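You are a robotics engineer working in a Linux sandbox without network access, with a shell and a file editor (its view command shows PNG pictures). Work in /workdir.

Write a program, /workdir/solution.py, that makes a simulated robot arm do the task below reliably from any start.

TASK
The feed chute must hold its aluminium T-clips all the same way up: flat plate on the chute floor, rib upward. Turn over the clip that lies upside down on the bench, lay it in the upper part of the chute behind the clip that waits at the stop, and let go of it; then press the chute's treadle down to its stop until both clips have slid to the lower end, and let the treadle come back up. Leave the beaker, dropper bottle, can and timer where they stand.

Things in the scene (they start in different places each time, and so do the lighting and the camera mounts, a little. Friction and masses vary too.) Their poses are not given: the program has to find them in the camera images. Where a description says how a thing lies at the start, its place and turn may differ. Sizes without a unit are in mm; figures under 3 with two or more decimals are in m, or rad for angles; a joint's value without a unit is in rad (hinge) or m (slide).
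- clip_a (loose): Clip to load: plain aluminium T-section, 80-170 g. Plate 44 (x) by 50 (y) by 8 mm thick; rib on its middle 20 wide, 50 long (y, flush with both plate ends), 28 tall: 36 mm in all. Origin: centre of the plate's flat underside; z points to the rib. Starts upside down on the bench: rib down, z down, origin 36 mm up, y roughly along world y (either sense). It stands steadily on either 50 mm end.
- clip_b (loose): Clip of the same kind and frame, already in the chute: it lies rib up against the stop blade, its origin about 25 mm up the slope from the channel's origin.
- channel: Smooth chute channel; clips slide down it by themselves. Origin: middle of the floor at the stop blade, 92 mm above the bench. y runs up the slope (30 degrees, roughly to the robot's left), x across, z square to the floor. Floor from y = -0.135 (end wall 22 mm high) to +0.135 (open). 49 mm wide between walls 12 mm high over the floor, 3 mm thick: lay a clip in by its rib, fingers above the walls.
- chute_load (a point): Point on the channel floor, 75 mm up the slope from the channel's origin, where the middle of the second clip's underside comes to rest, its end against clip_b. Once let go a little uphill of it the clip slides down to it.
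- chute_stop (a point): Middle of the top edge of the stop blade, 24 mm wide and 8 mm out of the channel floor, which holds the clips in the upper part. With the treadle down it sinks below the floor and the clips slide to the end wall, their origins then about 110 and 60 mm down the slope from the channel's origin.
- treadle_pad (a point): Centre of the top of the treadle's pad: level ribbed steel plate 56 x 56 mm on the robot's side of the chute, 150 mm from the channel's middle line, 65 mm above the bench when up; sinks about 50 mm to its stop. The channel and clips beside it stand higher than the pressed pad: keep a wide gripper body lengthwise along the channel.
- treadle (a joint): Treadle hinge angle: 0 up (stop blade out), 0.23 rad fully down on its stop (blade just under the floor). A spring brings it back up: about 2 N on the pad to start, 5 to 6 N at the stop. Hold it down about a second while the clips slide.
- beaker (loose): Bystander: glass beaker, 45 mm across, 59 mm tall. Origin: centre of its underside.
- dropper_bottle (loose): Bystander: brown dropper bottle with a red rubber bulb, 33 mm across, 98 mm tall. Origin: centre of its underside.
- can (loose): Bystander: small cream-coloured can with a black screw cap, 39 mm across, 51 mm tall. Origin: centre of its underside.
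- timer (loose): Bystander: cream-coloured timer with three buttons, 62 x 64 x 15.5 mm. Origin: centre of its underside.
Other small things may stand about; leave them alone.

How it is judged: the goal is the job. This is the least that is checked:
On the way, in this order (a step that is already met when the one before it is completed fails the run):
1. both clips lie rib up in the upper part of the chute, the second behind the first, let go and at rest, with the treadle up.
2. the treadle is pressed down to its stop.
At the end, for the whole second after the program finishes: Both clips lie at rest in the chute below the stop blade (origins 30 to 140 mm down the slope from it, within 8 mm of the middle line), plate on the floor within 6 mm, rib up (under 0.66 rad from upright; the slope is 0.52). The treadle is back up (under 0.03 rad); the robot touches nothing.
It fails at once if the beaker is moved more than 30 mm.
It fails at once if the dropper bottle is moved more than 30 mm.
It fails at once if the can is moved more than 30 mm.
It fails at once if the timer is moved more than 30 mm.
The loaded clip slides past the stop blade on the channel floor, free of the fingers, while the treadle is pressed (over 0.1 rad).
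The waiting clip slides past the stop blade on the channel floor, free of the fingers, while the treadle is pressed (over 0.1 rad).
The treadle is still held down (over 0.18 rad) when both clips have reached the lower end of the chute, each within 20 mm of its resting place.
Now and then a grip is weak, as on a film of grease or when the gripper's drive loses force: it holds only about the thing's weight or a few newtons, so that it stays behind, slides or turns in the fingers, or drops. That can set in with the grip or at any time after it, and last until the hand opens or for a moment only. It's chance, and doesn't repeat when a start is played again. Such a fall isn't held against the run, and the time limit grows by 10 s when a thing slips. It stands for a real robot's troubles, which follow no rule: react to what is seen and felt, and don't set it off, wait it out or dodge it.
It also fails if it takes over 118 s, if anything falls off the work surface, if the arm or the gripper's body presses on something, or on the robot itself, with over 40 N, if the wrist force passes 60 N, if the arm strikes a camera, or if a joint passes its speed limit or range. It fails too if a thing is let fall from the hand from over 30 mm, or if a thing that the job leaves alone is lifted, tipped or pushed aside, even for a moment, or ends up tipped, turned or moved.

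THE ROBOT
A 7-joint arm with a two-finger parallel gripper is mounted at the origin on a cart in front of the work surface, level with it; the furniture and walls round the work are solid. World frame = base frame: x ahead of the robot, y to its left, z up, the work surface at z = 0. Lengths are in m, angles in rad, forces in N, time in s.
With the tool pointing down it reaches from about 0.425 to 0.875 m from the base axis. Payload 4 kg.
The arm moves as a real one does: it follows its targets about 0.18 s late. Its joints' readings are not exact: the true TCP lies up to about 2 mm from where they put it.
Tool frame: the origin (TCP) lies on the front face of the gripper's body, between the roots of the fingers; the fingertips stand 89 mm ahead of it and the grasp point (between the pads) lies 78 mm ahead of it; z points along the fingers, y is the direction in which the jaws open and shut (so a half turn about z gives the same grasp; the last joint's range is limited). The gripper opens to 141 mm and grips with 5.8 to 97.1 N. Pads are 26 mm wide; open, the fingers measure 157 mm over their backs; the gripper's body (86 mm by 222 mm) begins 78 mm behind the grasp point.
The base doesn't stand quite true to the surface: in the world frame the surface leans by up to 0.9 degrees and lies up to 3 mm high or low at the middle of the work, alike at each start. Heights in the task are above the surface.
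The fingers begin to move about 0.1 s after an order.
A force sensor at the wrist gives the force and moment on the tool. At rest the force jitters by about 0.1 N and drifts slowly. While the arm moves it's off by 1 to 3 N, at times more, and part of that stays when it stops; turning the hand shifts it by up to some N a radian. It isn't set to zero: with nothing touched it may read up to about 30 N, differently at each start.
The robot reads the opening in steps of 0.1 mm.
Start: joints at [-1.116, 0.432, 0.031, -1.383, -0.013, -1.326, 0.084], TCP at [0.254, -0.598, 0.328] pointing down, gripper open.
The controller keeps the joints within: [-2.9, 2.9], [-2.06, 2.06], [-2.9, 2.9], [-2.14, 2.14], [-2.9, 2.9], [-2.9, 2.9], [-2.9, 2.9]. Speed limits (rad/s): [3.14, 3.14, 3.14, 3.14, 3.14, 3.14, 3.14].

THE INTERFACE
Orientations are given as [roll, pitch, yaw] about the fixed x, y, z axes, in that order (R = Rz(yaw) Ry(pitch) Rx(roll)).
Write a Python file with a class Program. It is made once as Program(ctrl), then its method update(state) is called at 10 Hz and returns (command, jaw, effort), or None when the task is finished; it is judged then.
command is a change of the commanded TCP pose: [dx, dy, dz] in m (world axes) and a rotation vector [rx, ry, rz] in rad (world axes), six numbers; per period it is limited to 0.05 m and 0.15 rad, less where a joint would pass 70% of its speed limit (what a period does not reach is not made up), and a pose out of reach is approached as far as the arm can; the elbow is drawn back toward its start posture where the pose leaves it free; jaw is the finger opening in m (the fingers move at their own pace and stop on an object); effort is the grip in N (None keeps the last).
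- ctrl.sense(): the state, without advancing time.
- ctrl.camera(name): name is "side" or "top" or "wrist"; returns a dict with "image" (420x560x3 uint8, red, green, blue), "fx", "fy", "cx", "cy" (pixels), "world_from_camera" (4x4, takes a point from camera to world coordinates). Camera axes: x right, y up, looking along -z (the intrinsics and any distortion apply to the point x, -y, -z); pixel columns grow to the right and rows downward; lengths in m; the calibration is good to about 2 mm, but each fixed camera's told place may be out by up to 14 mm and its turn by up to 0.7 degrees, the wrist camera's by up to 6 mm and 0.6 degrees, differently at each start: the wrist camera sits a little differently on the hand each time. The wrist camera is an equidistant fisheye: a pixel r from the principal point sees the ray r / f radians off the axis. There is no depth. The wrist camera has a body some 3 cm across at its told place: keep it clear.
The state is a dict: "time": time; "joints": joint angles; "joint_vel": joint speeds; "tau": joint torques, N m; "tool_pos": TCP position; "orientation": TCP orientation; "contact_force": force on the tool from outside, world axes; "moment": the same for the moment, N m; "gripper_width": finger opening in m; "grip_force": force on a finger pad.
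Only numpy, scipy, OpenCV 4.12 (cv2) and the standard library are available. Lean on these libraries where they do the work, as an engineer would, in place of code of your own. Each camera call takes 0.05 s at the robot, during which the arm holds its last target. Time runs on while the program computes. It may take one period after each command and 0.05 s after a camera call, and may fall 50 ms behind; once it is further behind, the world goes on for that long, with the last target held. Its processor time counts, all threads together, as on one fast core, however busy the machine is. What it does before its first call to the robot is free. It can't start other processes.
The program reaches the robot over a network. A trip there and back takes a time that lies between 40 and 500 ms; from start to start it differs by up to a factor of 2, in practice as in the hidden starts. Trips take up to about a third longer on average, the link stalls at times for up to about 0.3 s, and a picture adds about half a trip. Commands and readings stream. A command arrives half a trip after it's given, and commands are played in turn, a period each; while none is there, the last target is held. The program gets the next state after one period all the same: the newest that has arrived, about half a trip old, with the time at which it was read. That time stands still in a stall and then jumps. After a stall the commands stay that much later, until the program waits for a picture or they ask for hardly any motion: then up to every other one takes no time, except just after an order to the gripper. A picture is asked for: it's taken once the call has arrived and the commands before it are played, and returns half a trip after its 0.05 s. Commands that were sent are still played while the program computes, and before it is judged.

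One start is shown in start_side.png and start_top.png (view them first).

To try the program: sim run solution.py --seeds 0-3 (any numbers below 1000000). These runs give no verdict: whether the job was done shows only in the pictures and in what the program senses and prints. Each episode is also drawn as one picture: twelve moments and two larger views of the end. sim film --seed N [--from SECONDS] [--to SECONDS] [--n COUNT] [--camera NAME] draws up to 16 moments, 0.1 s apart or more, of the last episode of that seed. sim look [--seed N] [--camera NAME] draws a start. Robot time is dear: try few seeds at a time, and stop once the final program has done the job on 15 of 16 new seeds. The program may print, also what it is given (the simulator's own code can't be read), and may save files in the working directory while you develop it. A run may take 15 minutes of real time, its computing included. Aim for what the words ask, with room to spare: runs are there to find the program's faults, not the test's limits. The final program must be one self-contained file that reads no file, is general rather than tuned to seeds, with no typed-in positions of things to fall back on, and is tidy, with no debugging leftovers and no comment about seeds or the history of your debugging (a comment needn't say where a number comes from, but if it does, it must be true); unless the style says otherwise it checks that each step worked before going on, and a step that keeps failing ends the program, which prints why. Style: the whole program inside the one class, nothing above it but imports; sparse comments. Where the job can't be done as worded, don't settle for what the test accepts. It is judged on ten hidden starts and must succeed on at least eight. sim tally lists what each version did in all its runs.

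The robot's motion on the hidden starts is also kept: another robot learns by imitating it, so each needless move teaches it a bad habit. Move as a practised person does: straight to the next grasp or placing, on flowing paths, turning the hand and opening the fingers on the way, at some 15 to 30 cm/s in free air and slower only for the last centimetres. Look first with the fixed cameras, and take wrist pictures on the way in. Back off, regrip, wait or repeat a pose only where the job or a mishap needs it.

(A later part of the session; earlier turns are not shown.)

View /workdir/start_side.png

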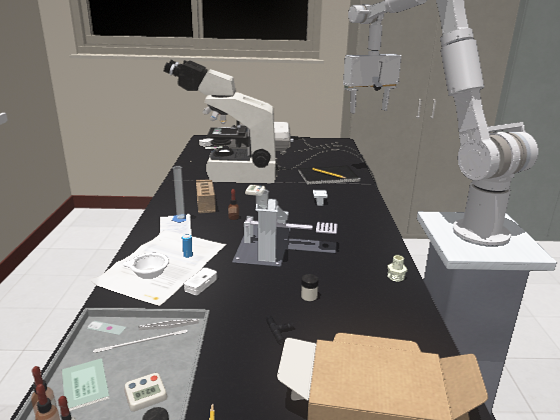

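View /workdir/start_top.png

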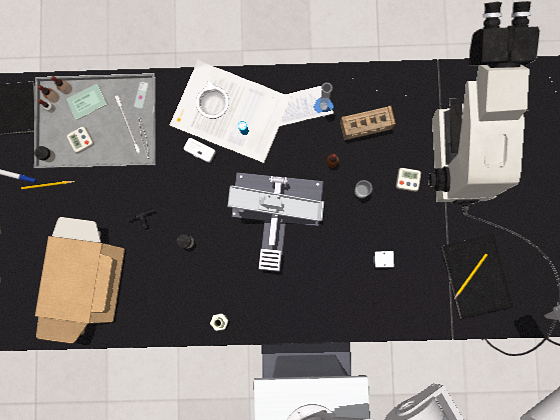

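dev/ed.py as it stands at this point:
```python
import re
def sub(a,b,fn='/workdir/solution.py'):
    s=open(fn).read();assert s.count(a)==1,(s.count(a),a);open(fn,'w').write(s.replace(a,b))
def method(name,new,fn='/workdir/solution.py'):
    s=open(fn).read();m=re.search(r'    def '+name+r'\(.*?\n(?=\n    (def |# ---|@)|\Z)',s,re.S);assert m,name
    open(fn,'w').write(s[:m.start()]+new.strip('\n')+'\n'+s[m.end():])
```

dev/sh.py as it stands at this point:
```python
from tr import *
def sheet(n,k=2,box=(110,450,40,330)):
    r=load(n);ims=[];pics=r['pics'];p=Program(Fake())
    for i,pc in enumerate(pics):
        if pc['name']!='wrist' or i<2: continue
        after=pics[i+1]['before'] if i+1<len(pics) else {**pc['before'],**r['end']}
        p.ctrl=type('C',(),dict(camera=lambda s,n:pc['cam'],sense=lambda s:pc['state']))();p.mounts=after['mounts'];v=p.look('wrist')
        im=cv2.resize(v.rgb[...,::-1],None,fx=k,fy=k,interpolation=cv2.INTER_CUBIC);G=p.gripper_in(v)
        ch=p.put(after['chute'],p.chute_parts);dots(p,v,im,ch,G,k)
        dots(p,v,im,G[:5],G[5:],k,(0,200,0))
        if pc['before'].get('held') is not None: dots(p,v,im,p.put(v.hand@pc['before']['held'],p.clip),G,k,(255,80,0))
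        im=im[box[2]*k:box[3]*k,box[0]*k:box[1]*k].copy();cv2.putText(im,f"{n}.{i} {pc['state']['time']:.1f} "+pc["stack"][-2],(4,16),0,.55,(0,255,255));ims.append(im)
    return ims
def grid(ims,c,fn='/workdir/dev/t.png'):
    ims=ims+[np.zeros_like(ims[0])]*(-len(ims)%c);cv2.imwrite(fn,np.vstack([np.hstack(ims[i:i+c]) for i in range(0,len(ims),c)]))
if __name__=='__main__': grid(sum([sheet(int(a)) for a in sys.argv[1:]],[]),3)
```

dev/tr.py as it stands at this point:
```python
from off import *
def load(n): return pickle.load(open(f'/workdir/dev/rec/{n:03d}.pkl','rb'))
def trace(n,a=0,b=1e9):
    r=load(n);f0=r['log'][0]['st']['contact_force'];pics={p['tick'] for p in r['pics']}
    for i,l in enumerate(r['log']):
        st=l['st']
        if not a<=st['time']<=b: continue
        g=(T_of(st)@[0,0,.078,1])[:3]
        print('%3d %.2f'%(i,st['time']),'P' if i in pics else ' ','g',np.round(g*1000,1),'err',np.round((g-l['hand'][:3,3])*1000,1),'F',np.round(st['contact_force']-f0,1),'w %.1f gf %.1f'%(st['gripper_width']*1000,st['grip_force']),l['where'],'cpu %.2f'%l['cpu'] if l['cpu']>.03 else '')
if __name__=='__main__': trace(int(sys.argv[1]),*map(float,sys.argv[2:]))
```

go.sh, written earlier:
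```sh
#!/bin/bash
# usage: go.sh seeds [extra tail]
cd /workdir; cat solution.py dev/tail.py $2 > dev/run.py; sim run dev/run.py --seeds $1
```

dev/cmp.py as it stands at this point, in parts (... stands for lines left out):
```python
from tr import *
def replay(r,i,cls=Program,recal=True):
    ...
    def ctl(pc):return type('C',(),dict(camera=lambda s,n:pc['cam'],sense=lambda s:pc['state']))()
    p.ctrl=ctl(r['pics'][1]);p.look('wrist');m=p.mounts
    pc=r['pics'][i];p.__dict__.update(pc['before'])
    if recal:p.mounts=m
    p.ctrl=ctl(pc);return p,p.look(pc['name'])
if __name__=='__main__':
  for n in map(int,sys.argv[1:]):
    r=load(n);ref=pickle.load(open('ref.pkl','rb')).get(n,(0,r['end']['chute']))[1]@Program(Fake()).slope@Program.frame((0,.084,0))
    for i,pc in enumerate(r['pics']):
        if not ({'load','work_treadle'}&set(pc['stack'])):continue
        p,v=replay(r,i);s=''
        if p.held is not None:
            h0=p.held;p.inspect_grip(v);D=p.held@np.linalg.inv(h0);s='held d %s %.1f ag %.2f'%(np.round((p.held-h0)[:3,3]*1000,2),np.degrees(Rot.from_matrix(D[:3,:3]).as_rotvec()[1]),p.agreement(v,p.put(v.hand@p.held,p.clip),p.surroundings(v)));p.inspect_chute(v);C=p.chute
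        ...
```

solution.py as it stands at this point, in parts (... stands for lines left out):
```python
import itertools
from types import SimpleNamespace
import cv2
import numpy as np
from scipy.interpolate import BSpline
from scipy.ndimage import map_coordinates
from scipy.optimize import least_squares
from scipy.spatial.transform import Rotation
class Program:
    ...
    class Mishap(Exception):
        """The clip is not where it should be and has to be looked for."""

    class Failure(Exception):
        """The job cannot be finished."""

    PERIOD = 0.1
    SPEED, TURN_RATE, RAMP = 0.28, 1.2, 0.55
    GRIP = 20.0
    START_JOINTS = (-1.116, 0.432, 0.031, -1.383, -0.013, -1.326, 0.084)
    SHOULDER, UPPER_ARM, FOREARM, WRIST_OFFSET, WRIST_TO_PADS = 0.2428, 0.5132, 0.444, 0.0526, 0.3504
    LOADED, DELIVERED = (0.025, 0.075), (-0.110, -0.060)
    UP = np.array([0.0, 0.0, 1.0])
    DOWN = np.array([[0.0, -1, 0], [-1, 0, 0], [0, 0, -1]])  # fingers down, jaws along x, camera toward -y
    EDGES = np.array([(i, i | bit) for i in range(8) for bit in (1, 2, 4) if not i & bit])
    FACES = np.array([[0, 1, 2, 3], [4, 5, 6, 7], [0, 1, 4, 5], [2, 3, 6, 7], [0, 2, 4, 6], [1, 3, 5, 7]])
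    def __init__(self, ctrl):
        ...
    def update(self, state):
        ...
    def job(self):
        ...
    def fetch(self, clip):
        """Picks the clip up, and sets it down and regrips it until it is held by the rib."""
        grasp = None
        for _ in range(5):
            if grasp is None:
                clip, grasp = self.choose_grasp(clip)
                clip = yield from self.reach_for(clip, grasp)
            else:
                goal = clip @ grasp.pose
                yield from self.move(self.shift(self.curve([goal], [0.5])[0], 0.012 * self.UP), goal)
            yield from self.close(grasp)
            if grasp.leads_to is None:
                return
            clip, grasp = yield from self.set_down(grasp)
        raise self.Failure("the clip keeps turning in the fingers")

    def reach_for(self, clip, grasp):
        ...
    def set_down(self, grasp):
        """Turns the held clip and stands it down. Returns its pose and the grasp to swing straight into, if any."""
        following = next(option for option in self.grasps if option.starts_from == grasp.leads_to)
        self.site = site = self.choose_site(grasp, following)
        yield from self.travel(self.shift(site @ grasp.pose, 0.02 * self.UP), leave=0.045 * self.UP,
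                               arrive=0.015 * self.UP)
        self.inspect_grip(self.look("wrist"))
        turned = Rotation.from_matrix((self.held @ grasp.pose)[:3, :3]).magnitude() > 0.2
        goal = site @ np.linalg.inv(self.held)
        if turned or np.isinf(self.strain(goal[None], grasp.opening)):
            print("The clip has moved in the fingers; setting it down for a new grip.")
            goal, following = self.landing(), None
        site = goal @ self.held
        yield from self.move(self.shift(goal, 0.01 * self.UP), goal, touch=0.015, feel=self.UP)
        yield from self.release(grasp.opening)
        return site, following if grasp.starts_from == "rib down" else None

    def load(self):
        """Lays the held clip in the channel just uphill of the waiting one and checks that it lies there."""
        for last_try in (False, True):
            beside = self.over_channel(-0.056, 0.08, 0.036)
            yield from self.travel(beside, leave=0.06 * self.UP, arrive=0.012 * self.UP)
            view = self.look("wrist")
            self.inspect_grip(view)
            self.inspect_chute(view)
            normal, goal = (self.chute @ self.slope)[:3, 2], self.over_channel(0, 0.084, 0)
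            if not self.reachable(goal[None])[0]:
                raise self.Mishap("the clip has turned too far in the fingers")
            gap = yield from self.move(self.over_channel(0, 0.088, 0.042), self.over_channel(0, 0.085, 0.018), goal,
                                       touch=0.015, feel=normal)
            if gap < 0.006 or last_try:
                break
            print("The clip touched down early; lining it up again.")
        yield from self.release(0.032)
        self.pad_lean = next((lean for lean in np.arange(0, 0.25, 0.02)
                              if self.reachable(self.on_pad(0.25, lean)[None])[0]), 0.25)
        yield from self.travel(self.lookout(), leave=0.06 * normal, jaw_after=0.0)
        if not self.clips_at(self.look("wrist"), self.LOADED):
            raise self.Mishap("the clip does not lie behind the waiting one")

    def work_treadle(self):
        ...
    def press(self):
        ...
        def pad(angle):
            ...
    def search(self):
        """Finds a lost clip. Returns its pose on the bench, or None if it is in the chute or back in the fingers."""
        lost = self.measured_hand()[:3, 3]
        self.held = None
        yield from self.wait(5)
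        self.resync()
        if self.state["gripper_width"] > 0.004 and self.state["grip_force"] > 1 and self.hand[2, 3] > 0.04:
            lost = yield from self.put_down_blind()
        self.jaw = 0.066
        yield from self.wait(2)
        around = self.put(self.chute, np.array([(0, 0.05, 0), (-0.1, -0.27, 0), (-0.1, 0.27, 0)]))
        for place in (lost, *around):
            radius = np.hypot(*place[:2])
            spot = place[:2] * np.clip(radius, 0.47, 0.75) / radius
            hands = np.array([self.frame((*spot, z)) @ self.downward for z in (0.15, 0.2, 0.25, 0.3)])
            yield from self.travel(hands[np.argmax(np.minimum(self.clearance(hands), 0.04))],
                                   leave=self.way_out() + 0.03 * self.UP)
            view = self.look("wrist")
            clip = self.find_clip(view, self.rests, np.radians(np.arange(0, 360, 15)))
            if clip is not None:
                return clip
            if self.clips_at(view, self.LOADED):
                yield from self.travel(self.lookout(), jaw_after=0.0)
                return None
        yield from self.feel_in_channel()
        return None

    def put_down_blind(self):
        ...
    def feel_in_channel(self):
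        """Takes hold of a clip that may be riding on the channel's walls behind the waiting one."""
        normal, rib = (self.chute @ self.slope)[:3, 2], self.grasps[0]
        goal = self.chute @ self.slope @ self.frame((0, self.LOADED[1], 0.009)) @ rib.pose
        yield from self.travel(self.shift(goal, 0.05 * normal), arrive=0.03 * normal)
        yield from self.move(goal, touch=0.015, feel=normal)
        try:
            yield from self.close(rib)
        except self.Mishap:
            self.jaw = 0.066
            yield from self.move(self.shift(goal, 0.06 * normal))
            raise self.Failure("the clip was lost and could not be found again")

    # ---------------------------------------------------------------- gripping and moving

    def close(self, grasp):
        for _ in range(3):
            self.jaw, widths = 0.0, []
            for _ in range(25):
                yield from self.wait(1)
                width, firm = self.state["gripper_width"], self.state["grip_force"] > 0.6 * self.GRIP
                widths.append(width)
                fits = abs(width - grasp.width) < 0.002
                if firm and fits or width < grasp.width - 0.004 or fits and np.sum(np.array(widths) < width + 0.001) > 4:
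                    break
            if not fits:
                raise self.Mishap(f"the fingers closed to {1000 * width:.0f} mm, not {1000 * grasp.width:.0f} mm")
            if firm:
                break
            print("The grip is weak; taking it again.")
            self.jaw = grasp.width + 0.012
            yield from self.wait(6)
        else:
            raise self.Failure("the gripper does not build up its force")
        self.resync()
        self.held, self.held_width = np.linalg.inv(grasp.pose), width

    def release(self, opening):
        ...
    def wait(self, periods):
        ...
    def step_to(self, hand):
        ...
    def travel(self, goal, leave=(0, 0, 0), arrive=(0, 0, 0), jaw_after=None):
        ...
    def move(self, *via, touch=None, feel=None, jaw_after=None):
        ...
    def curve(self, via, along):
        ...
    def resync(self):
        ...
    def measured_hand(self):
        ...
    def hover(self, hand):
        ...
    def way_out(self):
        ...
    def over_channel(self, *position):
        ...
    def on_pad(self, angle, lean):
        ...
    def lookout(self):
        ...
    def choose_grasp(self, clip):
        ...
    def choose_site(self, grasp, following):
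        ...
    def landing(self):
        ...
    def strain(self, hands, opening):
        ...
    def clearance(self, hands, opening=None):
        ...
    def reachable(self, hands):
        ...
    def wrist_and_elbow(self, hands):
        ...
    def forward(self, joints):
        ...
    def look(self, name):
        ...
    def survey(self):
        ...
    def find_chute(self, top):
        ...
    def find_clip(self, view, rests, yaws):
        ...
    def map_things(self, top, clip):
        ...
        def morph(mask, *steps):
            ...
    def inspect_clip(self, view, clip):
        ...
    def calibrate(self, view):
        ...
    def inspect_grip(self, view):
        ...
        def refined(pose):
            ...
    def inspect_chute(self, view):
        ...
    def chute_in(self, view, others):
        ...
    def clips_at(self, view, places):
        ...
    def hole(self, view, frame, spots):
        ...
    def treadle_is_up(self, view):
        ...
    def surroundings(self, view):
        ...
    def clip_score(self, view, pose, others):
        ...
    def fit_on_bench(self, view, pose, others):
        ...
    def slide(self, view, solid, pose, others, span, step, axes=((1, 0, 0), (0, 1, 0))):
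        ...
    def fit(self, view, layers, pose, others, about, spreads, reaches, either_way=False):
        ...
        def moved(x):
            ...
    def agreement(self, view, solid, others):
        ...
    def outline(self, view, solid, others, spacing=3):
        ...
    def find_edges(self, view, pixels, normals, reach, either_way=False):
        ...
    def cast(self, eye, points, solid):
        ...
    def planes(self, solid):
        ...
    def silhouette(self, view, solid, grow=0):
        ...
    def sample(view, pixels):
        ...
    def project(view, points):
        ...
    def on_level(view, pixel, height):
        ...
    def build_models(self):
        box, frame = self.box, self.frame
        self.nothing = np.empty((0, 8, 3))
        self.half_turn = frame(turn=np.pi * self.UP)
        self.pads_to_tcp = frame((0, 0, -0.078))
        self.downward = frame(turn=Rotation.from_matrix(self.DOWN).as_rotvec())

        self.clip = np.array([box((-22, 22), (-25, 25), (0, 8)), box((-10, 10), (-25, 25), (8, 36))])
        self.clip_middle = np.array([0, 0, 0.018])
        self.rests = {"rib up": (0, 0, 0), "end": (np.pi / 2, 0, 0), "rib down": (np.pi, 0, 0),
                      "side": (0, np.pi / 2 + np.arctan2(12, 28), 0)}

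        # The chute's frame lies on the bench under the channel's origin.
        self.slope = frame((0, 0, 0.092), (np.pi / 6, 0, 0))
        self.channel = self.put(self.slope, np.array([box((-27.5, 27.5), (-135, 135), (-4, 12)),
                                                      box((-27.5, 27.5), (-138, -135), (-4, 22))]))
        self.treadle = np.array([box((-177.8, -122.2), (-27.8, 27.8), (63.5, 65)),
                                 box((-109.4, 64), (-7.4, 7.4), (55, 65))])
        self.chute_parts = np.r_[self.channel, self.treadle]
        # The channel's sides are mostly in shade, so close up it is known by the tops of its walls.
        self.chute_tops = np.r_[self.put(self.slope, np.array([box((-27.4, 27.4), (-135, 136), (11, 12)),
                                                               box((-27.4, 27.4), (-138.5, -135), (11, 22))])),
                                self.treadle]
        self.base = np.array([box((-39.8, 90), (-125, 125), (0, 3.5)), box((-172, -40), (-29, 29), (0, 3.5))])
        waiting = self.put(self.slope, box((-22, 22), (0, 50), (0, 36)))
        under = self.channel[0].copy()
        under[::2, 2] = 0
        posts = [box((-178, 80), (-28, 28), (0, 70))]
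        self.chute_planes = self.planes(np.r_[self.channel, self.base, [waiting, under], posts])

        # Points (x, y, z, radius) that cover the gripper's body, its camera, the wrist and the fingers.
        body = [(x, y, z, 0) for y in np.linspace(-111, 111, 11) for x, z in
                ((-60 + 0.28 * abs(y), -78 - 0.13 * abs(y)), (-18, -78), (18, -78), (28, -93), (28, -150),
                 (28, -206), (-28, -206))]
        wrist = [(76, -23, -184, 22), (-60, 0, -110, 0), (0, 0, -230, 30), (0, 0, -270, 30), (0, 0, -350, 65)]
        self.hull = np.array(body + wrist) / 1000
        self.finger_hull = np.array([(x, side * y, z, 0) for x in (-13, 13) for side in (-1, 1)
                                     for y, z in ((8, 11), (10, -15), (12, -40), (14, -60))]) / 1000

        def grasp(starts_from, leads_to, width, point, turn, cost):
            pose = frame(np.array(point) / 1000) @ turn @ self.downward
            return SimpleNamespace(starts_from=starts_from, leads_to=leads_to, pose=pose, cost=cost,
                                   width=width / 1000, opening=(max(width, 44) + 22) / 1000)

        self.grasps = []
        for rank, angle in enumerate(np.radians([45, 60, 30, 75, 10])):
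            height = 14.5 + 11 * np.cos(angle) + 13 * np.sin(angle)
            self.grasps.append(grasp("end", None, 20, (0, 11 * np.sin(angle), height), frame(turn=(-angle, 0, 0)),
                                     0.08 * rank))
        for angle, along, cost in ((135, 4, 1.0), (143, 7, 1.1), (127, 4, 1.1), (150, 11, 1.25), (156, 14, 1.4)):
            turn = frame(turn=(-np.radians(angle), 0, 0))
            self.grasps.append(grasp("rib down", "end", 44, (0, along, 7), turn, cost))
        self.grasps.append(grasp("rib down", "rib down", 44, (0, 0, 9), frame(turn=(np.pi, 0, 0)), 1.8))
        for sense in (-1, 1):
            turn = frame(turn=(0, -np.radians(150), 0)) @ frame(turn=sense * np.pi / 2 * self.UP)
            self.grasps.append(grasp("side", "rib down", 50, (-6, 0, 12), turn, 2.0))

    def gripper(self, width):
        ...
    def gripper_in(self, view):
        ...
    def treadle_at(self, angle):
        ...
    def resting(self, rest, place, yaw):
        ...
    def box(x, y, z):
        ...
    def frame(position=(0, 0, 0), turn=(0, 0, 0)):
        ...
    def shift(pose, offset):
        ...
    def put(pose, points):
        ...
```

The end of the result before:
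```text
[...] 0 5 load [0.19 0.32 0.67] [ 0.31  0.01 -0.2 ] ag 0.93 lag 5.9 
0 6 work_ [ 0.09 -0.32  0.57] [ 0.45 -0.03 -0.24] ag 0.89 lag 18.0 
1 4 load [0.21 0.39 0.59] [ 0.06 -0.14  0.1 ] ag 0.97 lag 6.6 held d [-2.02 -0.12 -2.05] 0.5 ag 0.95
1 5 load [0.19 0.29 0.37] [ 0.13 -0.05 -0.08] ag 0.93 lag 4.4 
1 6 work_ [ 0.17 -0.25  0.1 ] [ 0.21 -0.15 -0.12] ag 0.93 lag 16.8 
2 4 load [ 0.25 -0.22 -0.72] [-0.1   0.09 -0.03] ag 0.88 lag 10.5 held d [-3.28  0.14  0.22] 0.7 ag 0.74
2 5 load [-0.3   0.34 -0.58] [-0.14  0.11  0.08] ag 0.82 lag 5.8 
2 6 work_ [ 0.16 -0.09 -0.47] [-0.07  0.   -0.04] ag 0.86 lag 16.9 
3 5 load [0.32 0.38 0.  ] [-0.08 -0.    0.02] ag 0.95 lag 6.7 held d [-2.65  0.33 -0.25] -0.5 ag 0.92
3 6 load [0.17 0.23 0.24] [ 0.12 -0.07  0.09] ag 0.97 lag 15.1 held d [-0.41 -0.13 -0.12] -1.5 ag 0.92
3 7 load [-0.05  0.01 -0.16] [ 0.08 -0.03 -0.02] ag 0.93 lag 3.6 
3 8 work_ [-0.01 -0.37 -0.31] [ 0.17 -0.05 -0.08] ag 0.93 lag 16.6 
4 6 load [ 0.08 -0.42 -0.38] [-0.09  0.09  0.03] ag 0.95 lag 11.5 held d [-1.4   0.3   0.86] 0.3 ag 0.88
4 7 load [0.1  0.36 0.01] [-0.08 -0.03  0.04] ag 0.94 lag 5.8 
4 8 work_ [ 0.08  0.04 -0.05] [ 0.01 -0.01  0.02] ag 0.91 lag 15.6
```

```bash
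cd /workdir/dev; export OMP_NUM_THREADS=1; cat > clipchk.py <<'E'
from cmp import *
ref=pickle.load(open('ref.pkl','rb'))
for n in map(int,sys.argv[1:]):
    r=load(n)
    for i,pc in enumerate(r['pics']):
        st=pc['stack']
        if 'reach_for' in st or (n==0 and i==2):
            p,v=replay(r,i);tick=pc['tick'];nx=r['pics'][i+1]['before']
            if nx.get('held') is None: continue
            k=next(k for k in range(tick,len(r['log'])) if 'close' in r['log'][k]['where']);clip=r['log'][k]['hand']@nx['held'];clip[2,3]=.036;p.bench_z=0
            pose=p.inspect_clip(v,clip);C=ref.get(n,(0,r['end']['chute']))[1];o=p.surroundings(v);_,px,nr=p.outline(v,p.put(pose,p.clip),o);off,w=p.find_edges(v,px,nr,2)
            print(n,i,'pick  bz %.1f'%(p.bench_z*1000),'height over ref plane %.1f'%(1000*(p.put(np.linalg.inv(C),pose[:3,3])[2]-.036)),'score %.2f'%p.clip_score(v,pose,o),'off %.2f'%np.median(off))
        if 'set_down' in st:
            p,v=replay(r,i);h0=p.held;p.inspect_grip(v);D=p.held@np.linalg.inv(h0)
            print(n,i,'   held d %s %.1f ag %.2f'%(np.round((p.held-h0)[:3,3]*1000,2),np.degrees(Rot.from_matrix(D[:3,:3]).as_rotvec()[1]),p.agreement(v,p.put(v.hand@p.held,p.clip),p.surroundings(v))))
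E
python3 clipchk.py 0 1 2 3 4
```

```text
0 2 pick  bz -3.0 height over ref plane -0.6 score 1.00 off 0.01
1 2 pick  bz -4.0 height over ref plane -1.3 score 1.00 off 0.00
1 3    held d [-2.87  0.63  1.12] -0.2 ag 0.97
2 2 pick  bz -4.9 height over ref plane -2.6 score 0.99 off 0.00
2 3    held d [-0.76  0.67 -0.6 ] 0.1 ag 0.97
3 2 pick  bz -4.3 height over ref plane -0.4 score 1.00 off 0.00
3 3    held d [-0.79 -0.06 -0.61] -0.3 ag 0.98
3 4    held d [-4.34  0.18  0.24] -0.2 ag 0.96
4 2 pick  bz -5.2 height over ref plane -2.2 score 0.98 off -0.04
4 3    held d [-5.9   0.8   2.02] -11.5 ag 0.86
4 4 pick  bz -3.8 height over ref plane -0.9 score 0.99 off 0.01
4 5    held d [ 1.81  0.5  -1.45] 0.6 ag 0.89
```

```bash
cd /workdir/dev; export OMP_NUM_THREADS=1; cat > e7.py <<'E'
from ed import *
sub('''        self.clip = np.array([box((-22, 22), (-25, 25), (0, 8)), box((-10, 10), (-25, 25), (8, 36))])
''','''        # In pictures the clip's outline lies a trifle inside its nominal size.
        self.clip = np.array([box((-21.85, 21.85), (-24.85, 24.85), (0.1, 8)),
                              box((-9.85, 9.85), (-24.85, 24.85), (8, 35.9))])
''')
method('move','''
    def move(self, *via, touch=None, braking=0.12, feel=None, jaw_after=None):
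        """Follows a smooth curve to the last pose, slowing at `braking` to the speed `touch` if given.

        With `feel`, stops on a push from that direction and returns how far short of the goal that was.
        """
        along = np.linspace(0, 1, 120)
        hands = self.curve(via, along)
        length = np.linalg.norm(np.diff(hands[:, :3, 3], axis=0), axis=1)
        tcp_length = np.linalg.norm(np.diff((hands @ self.pads_to_tcp)[:, :3, 3], axis=0), axis=1)
        turns = Rotation.from_matrix(hands[:, :3, :3])
        least = np.maximum(np.maximum(length, tcp_length) / self.SPEED,
                           (turns[1:] * turns[:-1].inv()).magnitude() / self.TURN_RATE) + 1e-9
        done = np.cumsum(least) - least / 2
        spans = least / np.minimum(1, np.sqrt(2 * np.minimum(done / self.RAMP_UP, (least.sum() - done) / self.RAMP_DOWN)))
        if touch:
            spans = np.maximum(spans, length / np.sqrt(touch ** 2 + 2 * braking * np.cumsum(length[::-1])[::-1]))
        clock = np.r_[0, np.cumsum(spans)]
        ticks = np.linspace(0, clock[-1], int(np.ceil(clock[-1] / self.PERIOD)) + 1)[1:]
        steps = list(self.curve(via, np.interp(ticks, clock, along)))
        if feel is not None:
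            steps += [via[-1]] * 2
        calm = np.array(self.state["contact_force"])
        for hand in steps:
            if jaw_after is not None and np.linalg.norm((hand - hands[0])[:3, 3]) > 0.07:
                self.jaw = jaw_after
            yield self.step_to(hand)
            push, measured = self.state["contact_force"] - calm, self.measured_hand()
            if feel is not None and push @ feel > 6:
                yield self.step_to(self.shift(self.hand, feel * ((measured - self.hand)[:3, 3] @ feel)))
                return (measured - via[-1])[:3, 3] @ feel
            if np.linalg.norm(push) > 30:
                yield self.step_to(measured)
                raise self.Mishap("the hand ran into something")
        return 0.0
''')
sub("SPEED, TURN_RATE, RAMP = 0.28, 1.2, 0.55","SPEED, TURN_RATE, RAMP_UP, RAMP_DOWN = 0.28, 1.2, 0.5, 0.75")
sub('''            gap = yield from self.move(self.over_channel(0, 0.088, 0.042), self.over_channel(0, 0.085, 0.018), goal,
                                       touch=0.015, feel=normal)''','''            gap = yield from self.move(self.over_channel(0, 0.089, 0.04), self.over_channel(0, 0.087, 0.028), goal,
                                       touch=0.015, braking=0.05, feel=normal)''')
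sub("self.over_channel(-0.056, 0.08, 0.036)","self.over_channel(-0.048, 0.085, 0.038)")
sub("    def close(self, grasp):","    def close(self, clip, grasp):")
sub("yield from self.close(grasp)","yield from self.close(clip, grasp)")
sub('''        self.resync()
        self.held, self.held_width = np.linalg.inv(grasp.pose), width
''','''        self.resync()
        missed = (np.linalg.inv(self.measured_hand()) @ clip @ grasp.pose)[:3, 3] * [1, 0, 1]
        self.held, self.held_width = self.shift(np.linalg.inv(grasp.pose), missed), width
''')
sub('''        goal = self.chute @ self.slope @ self.frame((0, self.LOADED[1], 0.009)) @ rib.pose
''','''        clip = self.chute @ self.slope @ self.frame((0, self.LOADED[1], 0.007))
        goal = clip @ rib.pose
''')
sub("yield from self.close(rib)","yield from self.close(clip, rib)")
sub('''0.012 * self.UP), goal)
''','''0.012 * self.UP), goal)
                yield from self.wait(1 if grasp.leads_to is None else 3)
''')
sub('''        turned = Rotation.from_matrix((self.held @ grasp.pose)[:3, :3]).magnitude() > 0.2
        goal = site @ np.linalg.inv(self.held)
        if turned or np.isinf(self.strain(goal[None], grasp.opening)):
            print("The clip has moved in the fingers; setting it down for a new grip.")
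            goal, following = self.landing(), None
        site = goal @ self.held
''','''        goal = site @ np.linalg.inv(self.held)
        if np.isinf(self.strain(goal[None], grasp.opening)):
            print("The clip has turned in the fingers; setting it down for a new grip.")
            goal, following = self.landing(), None
        if Rotation.from_matrix(goal[:3, :3] @ self.hand[:3, :3].T).magnitude() > 0.1:
            yield from self.move(self.shift(goal, 0.035 * self.UP), self.shift(goal, 0.02 * self.UP))
        site = goal @ self.held
''')
E
python3 e7.py; python3 clipchk.py 0 1 2 3 4; cd ..; dev/go.sh 5-8; cd dev; python3 sm.py 5 6 7 8; python3 cmp.py 5 6 7 8; python3 clipchk.py 5 6 7 8
```

```text
0 2 pick  bz -1.8 height over ref plane 0.5 score 1.00 off -0.01
1 2 pick  bz -2.7 height over ref plane -0.2 score 1.00 off 0.01
1 3    held d [-2.39  0.51 -0.1 ] -0.2 ag 0.97
2 2 pick  bz -3.4 height over ref plane -1.2 score 0.99 off 0.00
2 3    held d [-0.2   0.5  -1.96] 0.1 ag 0.97
3 2 pick  bz -2.6 height over ref plane 1.3 score 1.00 off 0.00
3 3    held d [-0.27 -0.16 -1.78] -0.4 ag 0.98
3 4    held d [-3.97  0.13 -0.74] -0.4 ag 0.98
4 2 pick  bz -3.7 height over ref plane -0.8 score 0.98 off -0.02
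4 3    held d [-5.16  0.57 -0.04] -11.8 ag 0.86
4 4 pick  bz -2.6 height over ref plane 0.2 score 0.99 off 0.01
4 5    held d [ 2.25  0.41 -2.71] 0.6 ag 0.89
seed 5: ran (24.38 s, 0.23 s of it while the program computed)
  peaks (forces smoothed over 0.04 s; joint_speed as a share of its limit): {'wrist_N': 21.51, 'joint_speed': 0.61}
  printed:
    Done: both clips lie at the lower end and the treadle is up.
    rec 6
seed 6: ran (25.72 s, 0.33 s of it while the program computed)
  peaks (forces smoothed over 0.04 s; joint_speed as a share of its limit): {'wrist_N': 25.76, 'joint_speed': 0.56}
  printed:
    Done: both clips lie at the lower end and the treadle is up.
    rec 7
seed 7: ran (24.47 s, 0.22 s of it while the program computed)
  peaks (forces smoothed over 0.04 s; joint_speed as a share of its limit): {'wrist_N': 20.14, 'joint_speed': 0.54}
  printed:
    Done: both clips lie at the lower end and the treadle is up.
    rec 5
seed 8: ran (25.8 s, 0.38 s of it while the program computed)
  peaks (forces smoothed over 0.04 s; joint_speed as a share of its limit): {'wrist_N': 28.78, 'joint_speed': 0.57}
  printed:
    Done: both clips lie at the lower end and the treadle is up.
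    rec 8
seed 5 drawn, picture: /workdir/pics/film_11_5.png
seed 6 drawn, picture: /workdir/pics/film_11_6.png
seed 7 drawn, picture: /workdir/pics/film_11_7.png
seed 8 drawn, picture: /workdir/pics/film_11_8.png
4 run
== rec 5 T 22.7 mount [ 1.95 -2.22  0.01  0.56  0.07 -0.24] top [-8.3 -1.4] bz -2.9 lean 0.0 chute [582.  239.1   0.5] [ 0.44 -0.45]
   qmin [-1.12  0.11 -0.34 -2.01 -0.58 -1.43  0.09] qmax [ 0.61  0.76  0.39 -1.37  0.62 -0.73  2.53] maxcpu [0.14 0.21 0.83]
   closed t 4.7 w 43.8 err [0.7 1.5 0.4] dF [0.7 0.9 3.2]
   released set_down t 8.1 err [-0.2 -0.  -0.1] Fz [-1.4 -1.3 -1.1 -1.3 -1.5 -1.7 -1.5 -0.4  0.5 -0.8]
   closed t 10.7 w 19.9 err [ 0.3  1.2 -0. ] dF [ 0.2 -0.2  0.5]
   released load t 16.3 err [ 0.1 -2.4  0.8] Fz [-1.2 -1.1 -1.2 -1.5  1.5  2.7  2.7 -0.2 -0.4 -0.3]
   press ticks creep 6 Fmax 20.2 ticks>8N 12
== rec 6 T 22.5 mount [-1.31 -6.65  2.64  0.23  0.03  0.28] top [ 1.7 -3.7] bz -1.9 lean 0.06 chute [585.2  95.1  -1.3] [ 0.32 -0.28]
   qmin [-1.12  0.12 -0.28 -2.08 -0.59 -1.35  0.09] qmax [ 0.4   0.7   0.36 -1.38  0.75 -0.72  2.54] maxcpu [0.17 0.21 0.83]
   closed t 5.1 w 43.8 err [-0.6 -0.3 -0.1] dF [-0.1 -0.6  3.1]
   released set_down t 8.4 err [ 0.2 -0.2  0.4] Fz [-1.6 -1.5 -2.3 -1.7 -1.8 -1.8 -1.9 -0.4 -0.2 -0. ]
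   closed t 11.2 w 19.9 err [ 0.2  1.  -0.1] dF [-0.1  0.   0.5]
   released load t 16.1 err [ 0.  -0.7  0.7] Fz [-1.8 -1.8 -1.6 -1.5 -1.7 -1.8  0.9  1.9 -0.1 -0.7]
   press ticks creep 6 Fmax 21.4 ticks>8N 13
== rec 7 T 23.9 mount [-1.52 -0.83 -2.67  0.36 -0.05 -0.24] top [-2.1  7.2] bz -3.1 lean 0.0 chute [578.8 187.2  -0.2] [ 0.31 -0.58]
   qmin [-1.52  0.23 -0.42 -2.06 -0.44 -1.41 -2.5 ] qmax [ 0.89  0.84  0.57 -1.36  0.92 -0.7   2.2 ] maxcpu [0.13 0.49 0.71]
   closed t 5.0 w 43.8 err [-0.7  0.2 -0. ] dF [ 0.2 -0.3  3.3]
   released set_down t 8.8 err [-0.3 -0.  -0.3] Fz [-0.9 -0.9 -1.  -0.7 -1.2 -1.  -0.9 -0.1 -0.5 -0.3]
   closed t 11.9 w 19.9 err [-0.6 -0.8 -0.1] dF [-0.4 -0.  -0.8]
   released load t 17.4 err [-0.4 -0.1 -0.7] Fz [-1.  -0.9 -0.9 -1.4 -0.9 -0.9 -1.1 -0.5 -0.  -0.4]
   press ticks creep 7 Fmax 25.6 ticks>8N 14
== rec 8 T 23.8 mount [ 2.65 -0.23  0.4   0.26  0.22  0.33] top [1.1 7.5] bz -3.7 lean 0.0 chute [610.9 209.3  -0.3] [ 0.24 -0.25]
   qmin [-1.26  0.01 -0.31 -2.12 -0.53 -1.39  0.09] qmax [ 0.51  0.75  0.43 -1.38  0.69 -0.72  2.52] maxcpu [0.14 0.17 0.61]
   closed t 5.1 w 43.8 err [1.3 1.6 0.2] dF [0.2 0.3 1.7]
   released set_down t 8.5 err [-0.4 -0.1  0.2] Fz [-0.8 -1.1 -0.9 -1.2 -1.3 -1.2 -1.2 -1.   0.5  0.7]
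   closed t 11.3 w 19.9 err [ 0.2  0.7 -0.1] dF [ 0.3 -0.2  0.6]
   released load t 17.1 err [ 0.4 -2.2  1.7] Fz [-0.9 -1.2 -1.3 -0.9 -1.1  2.9  3.8  1.5  0.6  0.6]
   press ticks creep 8 Fmax 28.3 ticks>8N 14
5 4 load [ 0.  0. -0.] [ 0. -0. -0.] ag 0.98 lag 7.9 held d [-0.09 -0.17 -1.41] 0.7 ag 0.90
5 5 load [-0.14  0.32 -0.4 ] [-0.14 -0.23  0.09] ag 0.96 lag 4.4 
5 6 work_ [-0.14  0.04 -0.61] [-0.06 -0.22  0.07] ag 0.94 lag 12.4 
6 4 load [-0.  0.  0.] [-0. -0. -0.] ag 0.96 lag 9.4 held d [-0.79  0.19  0.86] 0.1 ag 0.88
6 5 load [-0.26  0.75  0.52] [ 0.2  -0.03  0.06] ag 0.94 lag 4.2 
6 6 work_ [-0.3   0.46  0.26] [ 0.25 -0.16  0.06] ag 0.94 lag 14.6 
7 4 load [-0. -0.  0.] [0. 0. 0.] ag 0.98 lag 12.5 held d [-4.6   1.19  9.84] -0.9 ag 0.97
7 5 load [-0.13  0.48  0.13] [-0.01 -0.02  0.07] ag 0.97 lag 3.4 
7 6 work_ [-0.1   0.18  0.02] [0.05 0.01 0.02] ag 0.95 lag 13.5 
8 4 load [-0.  0.  0.] [ 0. -0. -0.] ag 0.97 lag 8.9 held d [-0.29  0.05 -1.94] 0.9 ag 0.92
8 5 load [-0.59  0.24  0.44] [0.18 0.03 0.1 ] ag 0.97 lag 4.7 
8 6 work_ [-0.23  0.01  0.53] [ 0.26 -0.05 -0.01] ag 0.95 lag 14.3 
5 2 pick  bz -2.9 height over ref plane 0.1 score 1.00 off -0.02
5 3    held d [-0.53  0.27  1.42] 0.1 ag 0.94
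6 2 pick  bz -1.9 height over ref plane -0.2 score 0.98 off -0.03
6 3    held d [-1.15  0.54  2.49] 0.2 ag 0.89
7 2 pick  bz -3.0 height over ref plane 0.6 score 1.00 off -0.02
7 3    held d [-1.55  0.24  1.79] 0.1 ag 0.95
8 2 pick  bz -3.6 height over ref plane -2.2 score 0.99 off -0.00
8 3    held d [-0.92  0.49 -0.31] 0.4 ag 0.96
```

```bash
cd /workdir/dev; export OMP_NUM_THREADS=1; cat > vw.py <<'E'
from cmp import *
from sh import grid
def held_view(n,i,k=3,box=(200,420,150,330)):
    r=load(n);p,v=replay(r,i);im=cv2.resize(v.rgb[...,::-1],None,fx=k,fy=k,interpolation=cv2.INTER_CUBIC);o=p.surroundings(v)
    dots(p,v,im,p.put(v.hand@p.held,p.clip),o,k,(255,80,0))
    try:p.inspect_grip(v);dots(p,v,im,p.put(v.hand@p.held,p.clip),o,k)
    except p.Mishap as e:print(e)
    im=im[box[2]*k:box[3]*k,box[0]*k:box[1]*k].copy();cv2.putText(im,f"{n}.{i}",(4,16),0,.55,(0,255,255));return im
if __name__=='__main__':grid([held_view(*map(int,a.split('.'))) for a in sys.argv[1:]],3)
E
python3 vw.py 7.3 7.4 5.4 6.4 8.4 6.3; python3 tr.py 7 10.5 17.8
```

View /workdir/dev/t.png

View /workdir/pics/film_11_6.png

```text
 90 10.63   g [ 479.  -245.    35.1] err [-3.7  6.9  3.2] F [-0.5 -1.2  0.7] w 66.0 gf 0.0 fetch/move 
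 91 10.72   g [ 480.5 -243.7   33.8] err [-2.7  7.6  2.8] F [-0.1 -0.7 -0.6] w 66.0 gf 0.0 fetch/move 
 92 10.83   g [ 481.8 -243.3   33.5] err [-1.9  7.6  3.2] F [-0.9 -1.3  0.6] w 66.0 gf 0.0 fetch/move 
 93 10.93   g [ 482.2 -243.5   32.5] err [-1.7  7.1  2.7] F [-1.4 -0.7  0.6] w 66.0 gf 0.0 fetch/move 
 94 11.03   g [ 483.4 -242.3   31.1] err [-0.7  8.2  1.5] F [-1.1  0.2  0.9] w 66.0 gf 0.0 fetch/move 
 95 11.13   g [ 484.4 -241.6   29.8] err [0.3 8.9 0.2] F [-0.6 -0.4  0.6] w 66.0 gf 0.0 fetch/wait 
 96 11.22   g [ 485.  -241.    28.8] err [ 0.9  9.5 -0.7] F [-0.5 -0.2  0.3] w 66.0 gf 0.0 fetch/close/wait 
 97 11.32   g [ 485.5 -240.5   28. ] err [ 1.4 10.  -1.5] F [-0.7 -0.1  0.4] w 66.0 gf 0.0 fetch/close/wait 
 98 11.42   g [ 485.9 -240.9   27.7] err [ 1.8  9.7 -1.9] F [-0.6  0.6  0. ] w 66.0 gf 0.0 fetch/close/wait 
 99 11.53   g [ 485.4 -244.1   28.2] err [ 1.3  6.4 -1.3] F [-0.4 -0.1  0.3] w 66.0 gf 0.0 fetch/close/wait 
100 11.60   g [ 484.8 -246.3   28.6] err [ 0.7  4.2 -0.9] F [-0.8 -0.5  0.2] w 65.8 gf 0.0 fetch/close/wait 
101 11.72   g [ 484.4 -248.1   29.1] err [ 0.3  2.4 -0.5] F [-0.4 -0.2  0.4] w 52.8 gf 0.0 fetch/close/wait 
102 11.82   g [ 484.2 -248.9   29.2] err [ 0.1  1.6 -0.4] F [-0.6 -0.4  0.2] w 40.1 gf 0.0 fetch/close/wait 
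103 11.92   g [ 483.9 -249.8   29.3] err [-0.2  0.7 -0.3] F [-0.5 -0.4  0.5] w 26.0 gf 0.0 fetch/close/wait 
104 11.99   g [ 483.7 -250.3   29.4] err [-0.4  0.1 -4.9] F [-1.1 -0.4  0.2] w 19.9 gf 19.9 load/travel/move 
105 12.08   g [ 483.6 -250.7   29.3] err [ -0.6  -1.7 -14.2] F [-0.9 -0.2 -0.4] w 19.9 gf 19.9 load/travel/move 
106 12.22   g [ 483.5 -251.3   29.4] err [ -1.2  -6.9 -27.9] F [-0.8 -0.3 -0.6] w 19.9 gf 19.9 load/travel/move 
107 12.22   g [ 483.5 -251.3   29.4] err [ -2.1 -17.1 -44.5] F [-0.8 -0.3 -0.6] w 19.9 gf 19.9 load/travel/move 
108 12.41   g [ 482.1 -251.6   30.9] err [ -5.2 -34.3 -60.9] F [-1.3 -0.3 -1.8] w 19.9 gf 19.9 load/travel/move 
109 12.49   g [ 481.9 -251.3   35.5] err [ -7.4 -55.4 -72.3] F [-0.7 -0.5 -0.2] w 19.9 gf 19.9 load/travel/move 
110 12.58   g [ 482.5 -250.5   41. ] err [ -8.9 -77.2 -80. ] F [-0.7 -1.1 -1.9] w 19.9 gf 19.9 load/travel/move 
111 12.72   g [ 482.7 -245.7   56.7] err [-10.8 -94.9 -75.3] F [-2.1 -2.5 -2. ] w 19.9 gf 19.9 load/travel/move 
112 12.83   g [ 484.5 -233.8   74.3] err [ -11.2 -105.7  -67.1] F [-1.6 -0.9 -1.2] w 19.9 gf 19.9 load/travel/move 
113 12.93   g [ 486.8 -217.3   91. ] err [ -11.1 -111.7  -58.8] F [-0.6 -0.8 -0. ] w 19.9 gf 19.9 load/travel/move 
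114 13.03   g [ 488.9 -198.8  105.2] err [ -11.1 -115.8  -52.2] F [-0.3 -1.2 -1.6] w 19.9 gf 19.9 load/travel/move 
115 13.13   g [ 491.3 -174.8  119.6] err [ -10.8 -114.3  -44.6] F [ 0.6  0.1 -0.6] w 19.9 gf 19.9 load/travel/move 
116 13.23   g [ 493.9 -150.8  130.8] err [ -10.4 -112.9  -39.7] F [-0.1 -0.7 -0.9] w 19.9 gf 19.9 load/travel/move 
117 13.32   g [ 496.2 -130.   138.8] err [ -10.2 -114.7  -37.6] F [-0.1 -0.3 -1.9] w 19.9 gf 19.9 load/travel/move 
118 13.42   g [ 497.9 -108.1  147.7] err [ -10.7 -115.5  -34.1] F [-1.8 -0.7 -1. ] w 19.9 gf 19.9 load/travel/move 
119 13.53   g [500.  -83.7 156.1] err [ -10.7 -113.6  -30.9] F [-1.2  0.7 -1.7] w 19.9 gf 19.9 load/travel/move 
120 13.61   g [501.6 -64.9 161.9] err [ -11.2 -117.4  -30.1] F [-0.4  0.4 -1.3] w 19.9 gf 19.9 load/travel/move 
121 13.72   g [504.  -38.6 169.4] err [ -11.  -113.7  -27.3] F [-0.2 -0.3 -1.2] w 19.9 gf 19.9 load/travel/move 
122 13.78   g [505.1 -25.5 172.9] err [ -12.  -123.2  -28.2] F [-0.3 -0.3 -0.4] w 19.9 gf 19.9 load/travel/move 
123 13.93   g [508.1   8.3 181.3] err [ -11.2 -111.9  -23.8] F [-0.4 -0.3 -1.8] w 19.9 gf 19.9 load/travel/move 
124 14.03   g [509.7  28.9 186.2] err [ -11.7 -113.9  -22.3] F [-0.5 -0.3 -1.8] w 19.9 gf 19.9 load/travel/move 
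125 14.12   g [511.1  51.3 191.4] err [ -12.4 -113.7  -19.7] F [-0.6 -0.1 -0.5] w 19.9 gf 19.9 load/travel/move 
126 14.23   g [512.9  75.5 196.6] err [ -12.5 -109.2  -16. ] F [-0.5 -0.4 -0.8] w 19.9 gf 19.9 load/travel/move 
127 14.32   g [514.6  94.3 200.2] err [ -12.3 -107.2  -12.5] F [-0.5  0.7 -0.7] w 19.9 gf 19.9 load/travel/move 
128 14.41   g [516.5 114.9 203.8] err [ -11.8 -100.5   -7.6] F [-1.8  0.4 -1. ] w 19.9 gf 19.9 load/travel/move 
129 14.53   g [518.9 141.  207.7] err [-10.4 -85.3  -0.8] F [-0.3  0.2 -0.3] w 19.9 gf 19.9 load/travel/move 
130 14.59   g [520.2 155.6 209.6] err [ -9.9 -78.5   6.1] F [ 0.5  0.3 -0.7] w 19.9 gf 19.9 load/travel/move 
131 14.59   g [520.2 155.6 209.6] err [-10.2 -81.3  11.5] F [ 0.5  0.3 -0.7] w 19.9 gf 19.9 load/travel/move 
132 14.82   g [523.8 198.  214.2] err [ -6.5 -39.2  18.9] F [-0.4  0.2 -0.8] w 19.9 gf 19.9 load/travel/move 
133 14.93 P g [524.6 211.3 214.3] err [ -9.7 -25.5  17.7] F [-0.3  0.9 -1. ] w 19.9 gf 19.9 load/move cpu 0.08
134 15.53   g [529.4 238.4 198.2] err [-12.9   2.4  -1. ] F [-0.  -0.2 -1.1] w 19.9 gf 19.9 load/move 
135 15.61   g [529.6 238.1 196.9] err [-20.8   2.9  -4.8] F [ 0.1 -0.1 -1.1] w 19.9 gf 19.9 load/move 
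136 15.73   g [530.  237.6 195.7] err [-28.2   3.1  -8.3] F [-0.1  0.5 -0.4] w 19.9 gf 19.9 load/move 
137 15.82   g [531.  236.6 194.6] err [-34.4   2.7 -11.4] F [-0.7 -0.2 -1.7] w 19.9 gf 19.9 load/move 
138 15.93   g [536.7 235.8 196.1] err [-35.7   2.3 -11.6] F [-0.6 -0.3 -1.5] w 19.9 gf 19.9 load/move 
139 16.00   g [542.2 235.4 198.1] err [-36.7   2.2 -10.7] F [-0.2 -0.3 -0.8] w 19.9 gf 19.9 load/move 
140 16.12   g [552.  234.7 201.4] err [-31.9   0.7  -5.7] F [-0.3 -0.2 -0.4] w 19.9 gf 19.9 load/move 
141 16.23   g [559.6 234.2 203.7] err [-24.4  -2.    1.9] F [-0.4 -0.4 -0.7] w 19.9 gf 19.9 load/move 
142 16.32   g [566.2 233.7 205.6] err [-17.9  -4.5   8.4] F [ 0.1 -0.6 -1.4] w 19.9 gf 19.9 load/move 
143 16.43   g [574.1 233.4 207.2] err [-10.   -6.7  14.4] F [ 0.5 -0.  -0.8] w 19.9 gf 19.9 load/move 
144 16.52   g [579.4 233.6 206.9] err [-4.8 -8.3 18. ] F [ 0.6 -0.2 -0.2] w 19.9 gf 19.9 load/move 
145 16.61   g [581.9 233.9 204.7] err [-2.4 -9.5 19.2] F [ 0.5 -0.7 -1.1] w 19.9 gf 19.9 load/move 
146 16.73   g [583.5 235.9 200.2] err [-0.8 -8.9 17.7] F [ 0.5 -0.6 -1.1] w 19.9 gf 19.9 load/move 
147 16.81   g [584.8 238.6 197.8] err [ 0.4 -7.3 17.8] F [ 0.6  0.1 -0.9] w 19.9 gf 19.9 load/move 
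148 16.93   g [584.1 243.1 192.4] err [-0.3 -3.7 14.5] F [-0.2  0.8 -0.6] w 19.9 gf 19.9 load/move 
149 17.02   g [584.  243.8 188.9] err [-0.4 -3.9 12.7] F [-0.3 -0.7 -1. ] w 19.9 gf 19.9 load/move 
150 17.05   g [584.  244.  187.6] err [-0.4 -3.6 11.5] F [-0.1 -0.5 -0.9] w 19.9 gf 19.9 load/move 
151 17.23   g [584.  245.6 181.7] err [-0.5 -2.   5.5] F [-0.2 -0.1 -0.9] w 19.9 gf 19.9 load/move 
152 17.33   g [584.  246.4 179.3] err [-0.5 -1.2  3.1] F [-0.2  0.2 -1.4] w 19.9 gf 19.9 load/release/wait 
153 17.40   g [584.  246.7 178.2] err [-0.4 -0.9  2.1] F [ 0.   0.1 -0.9] w 19.9 gf 19.9 load/release/wait 
154 17.53   g [584.1 247.4 176.5] err [-0.2  2.  -3.3] F [ 0.3  0.  -0.9] w 19.9 gf 19.9 load/travel/move 
155 17.63   g [584.  247.6 175.4] err [  0.8   7.2 -12.3] F [-0.1 -0.1 -1.1] w 19.9 gf 19.9 load/travel/move 
156 17.71   g [584.  247.5 174.7] err [  4.8  15.6 -23.7] F [ 0.1  0.1 -0.5] w 20.4 gf 0.0 load/travel/move
```

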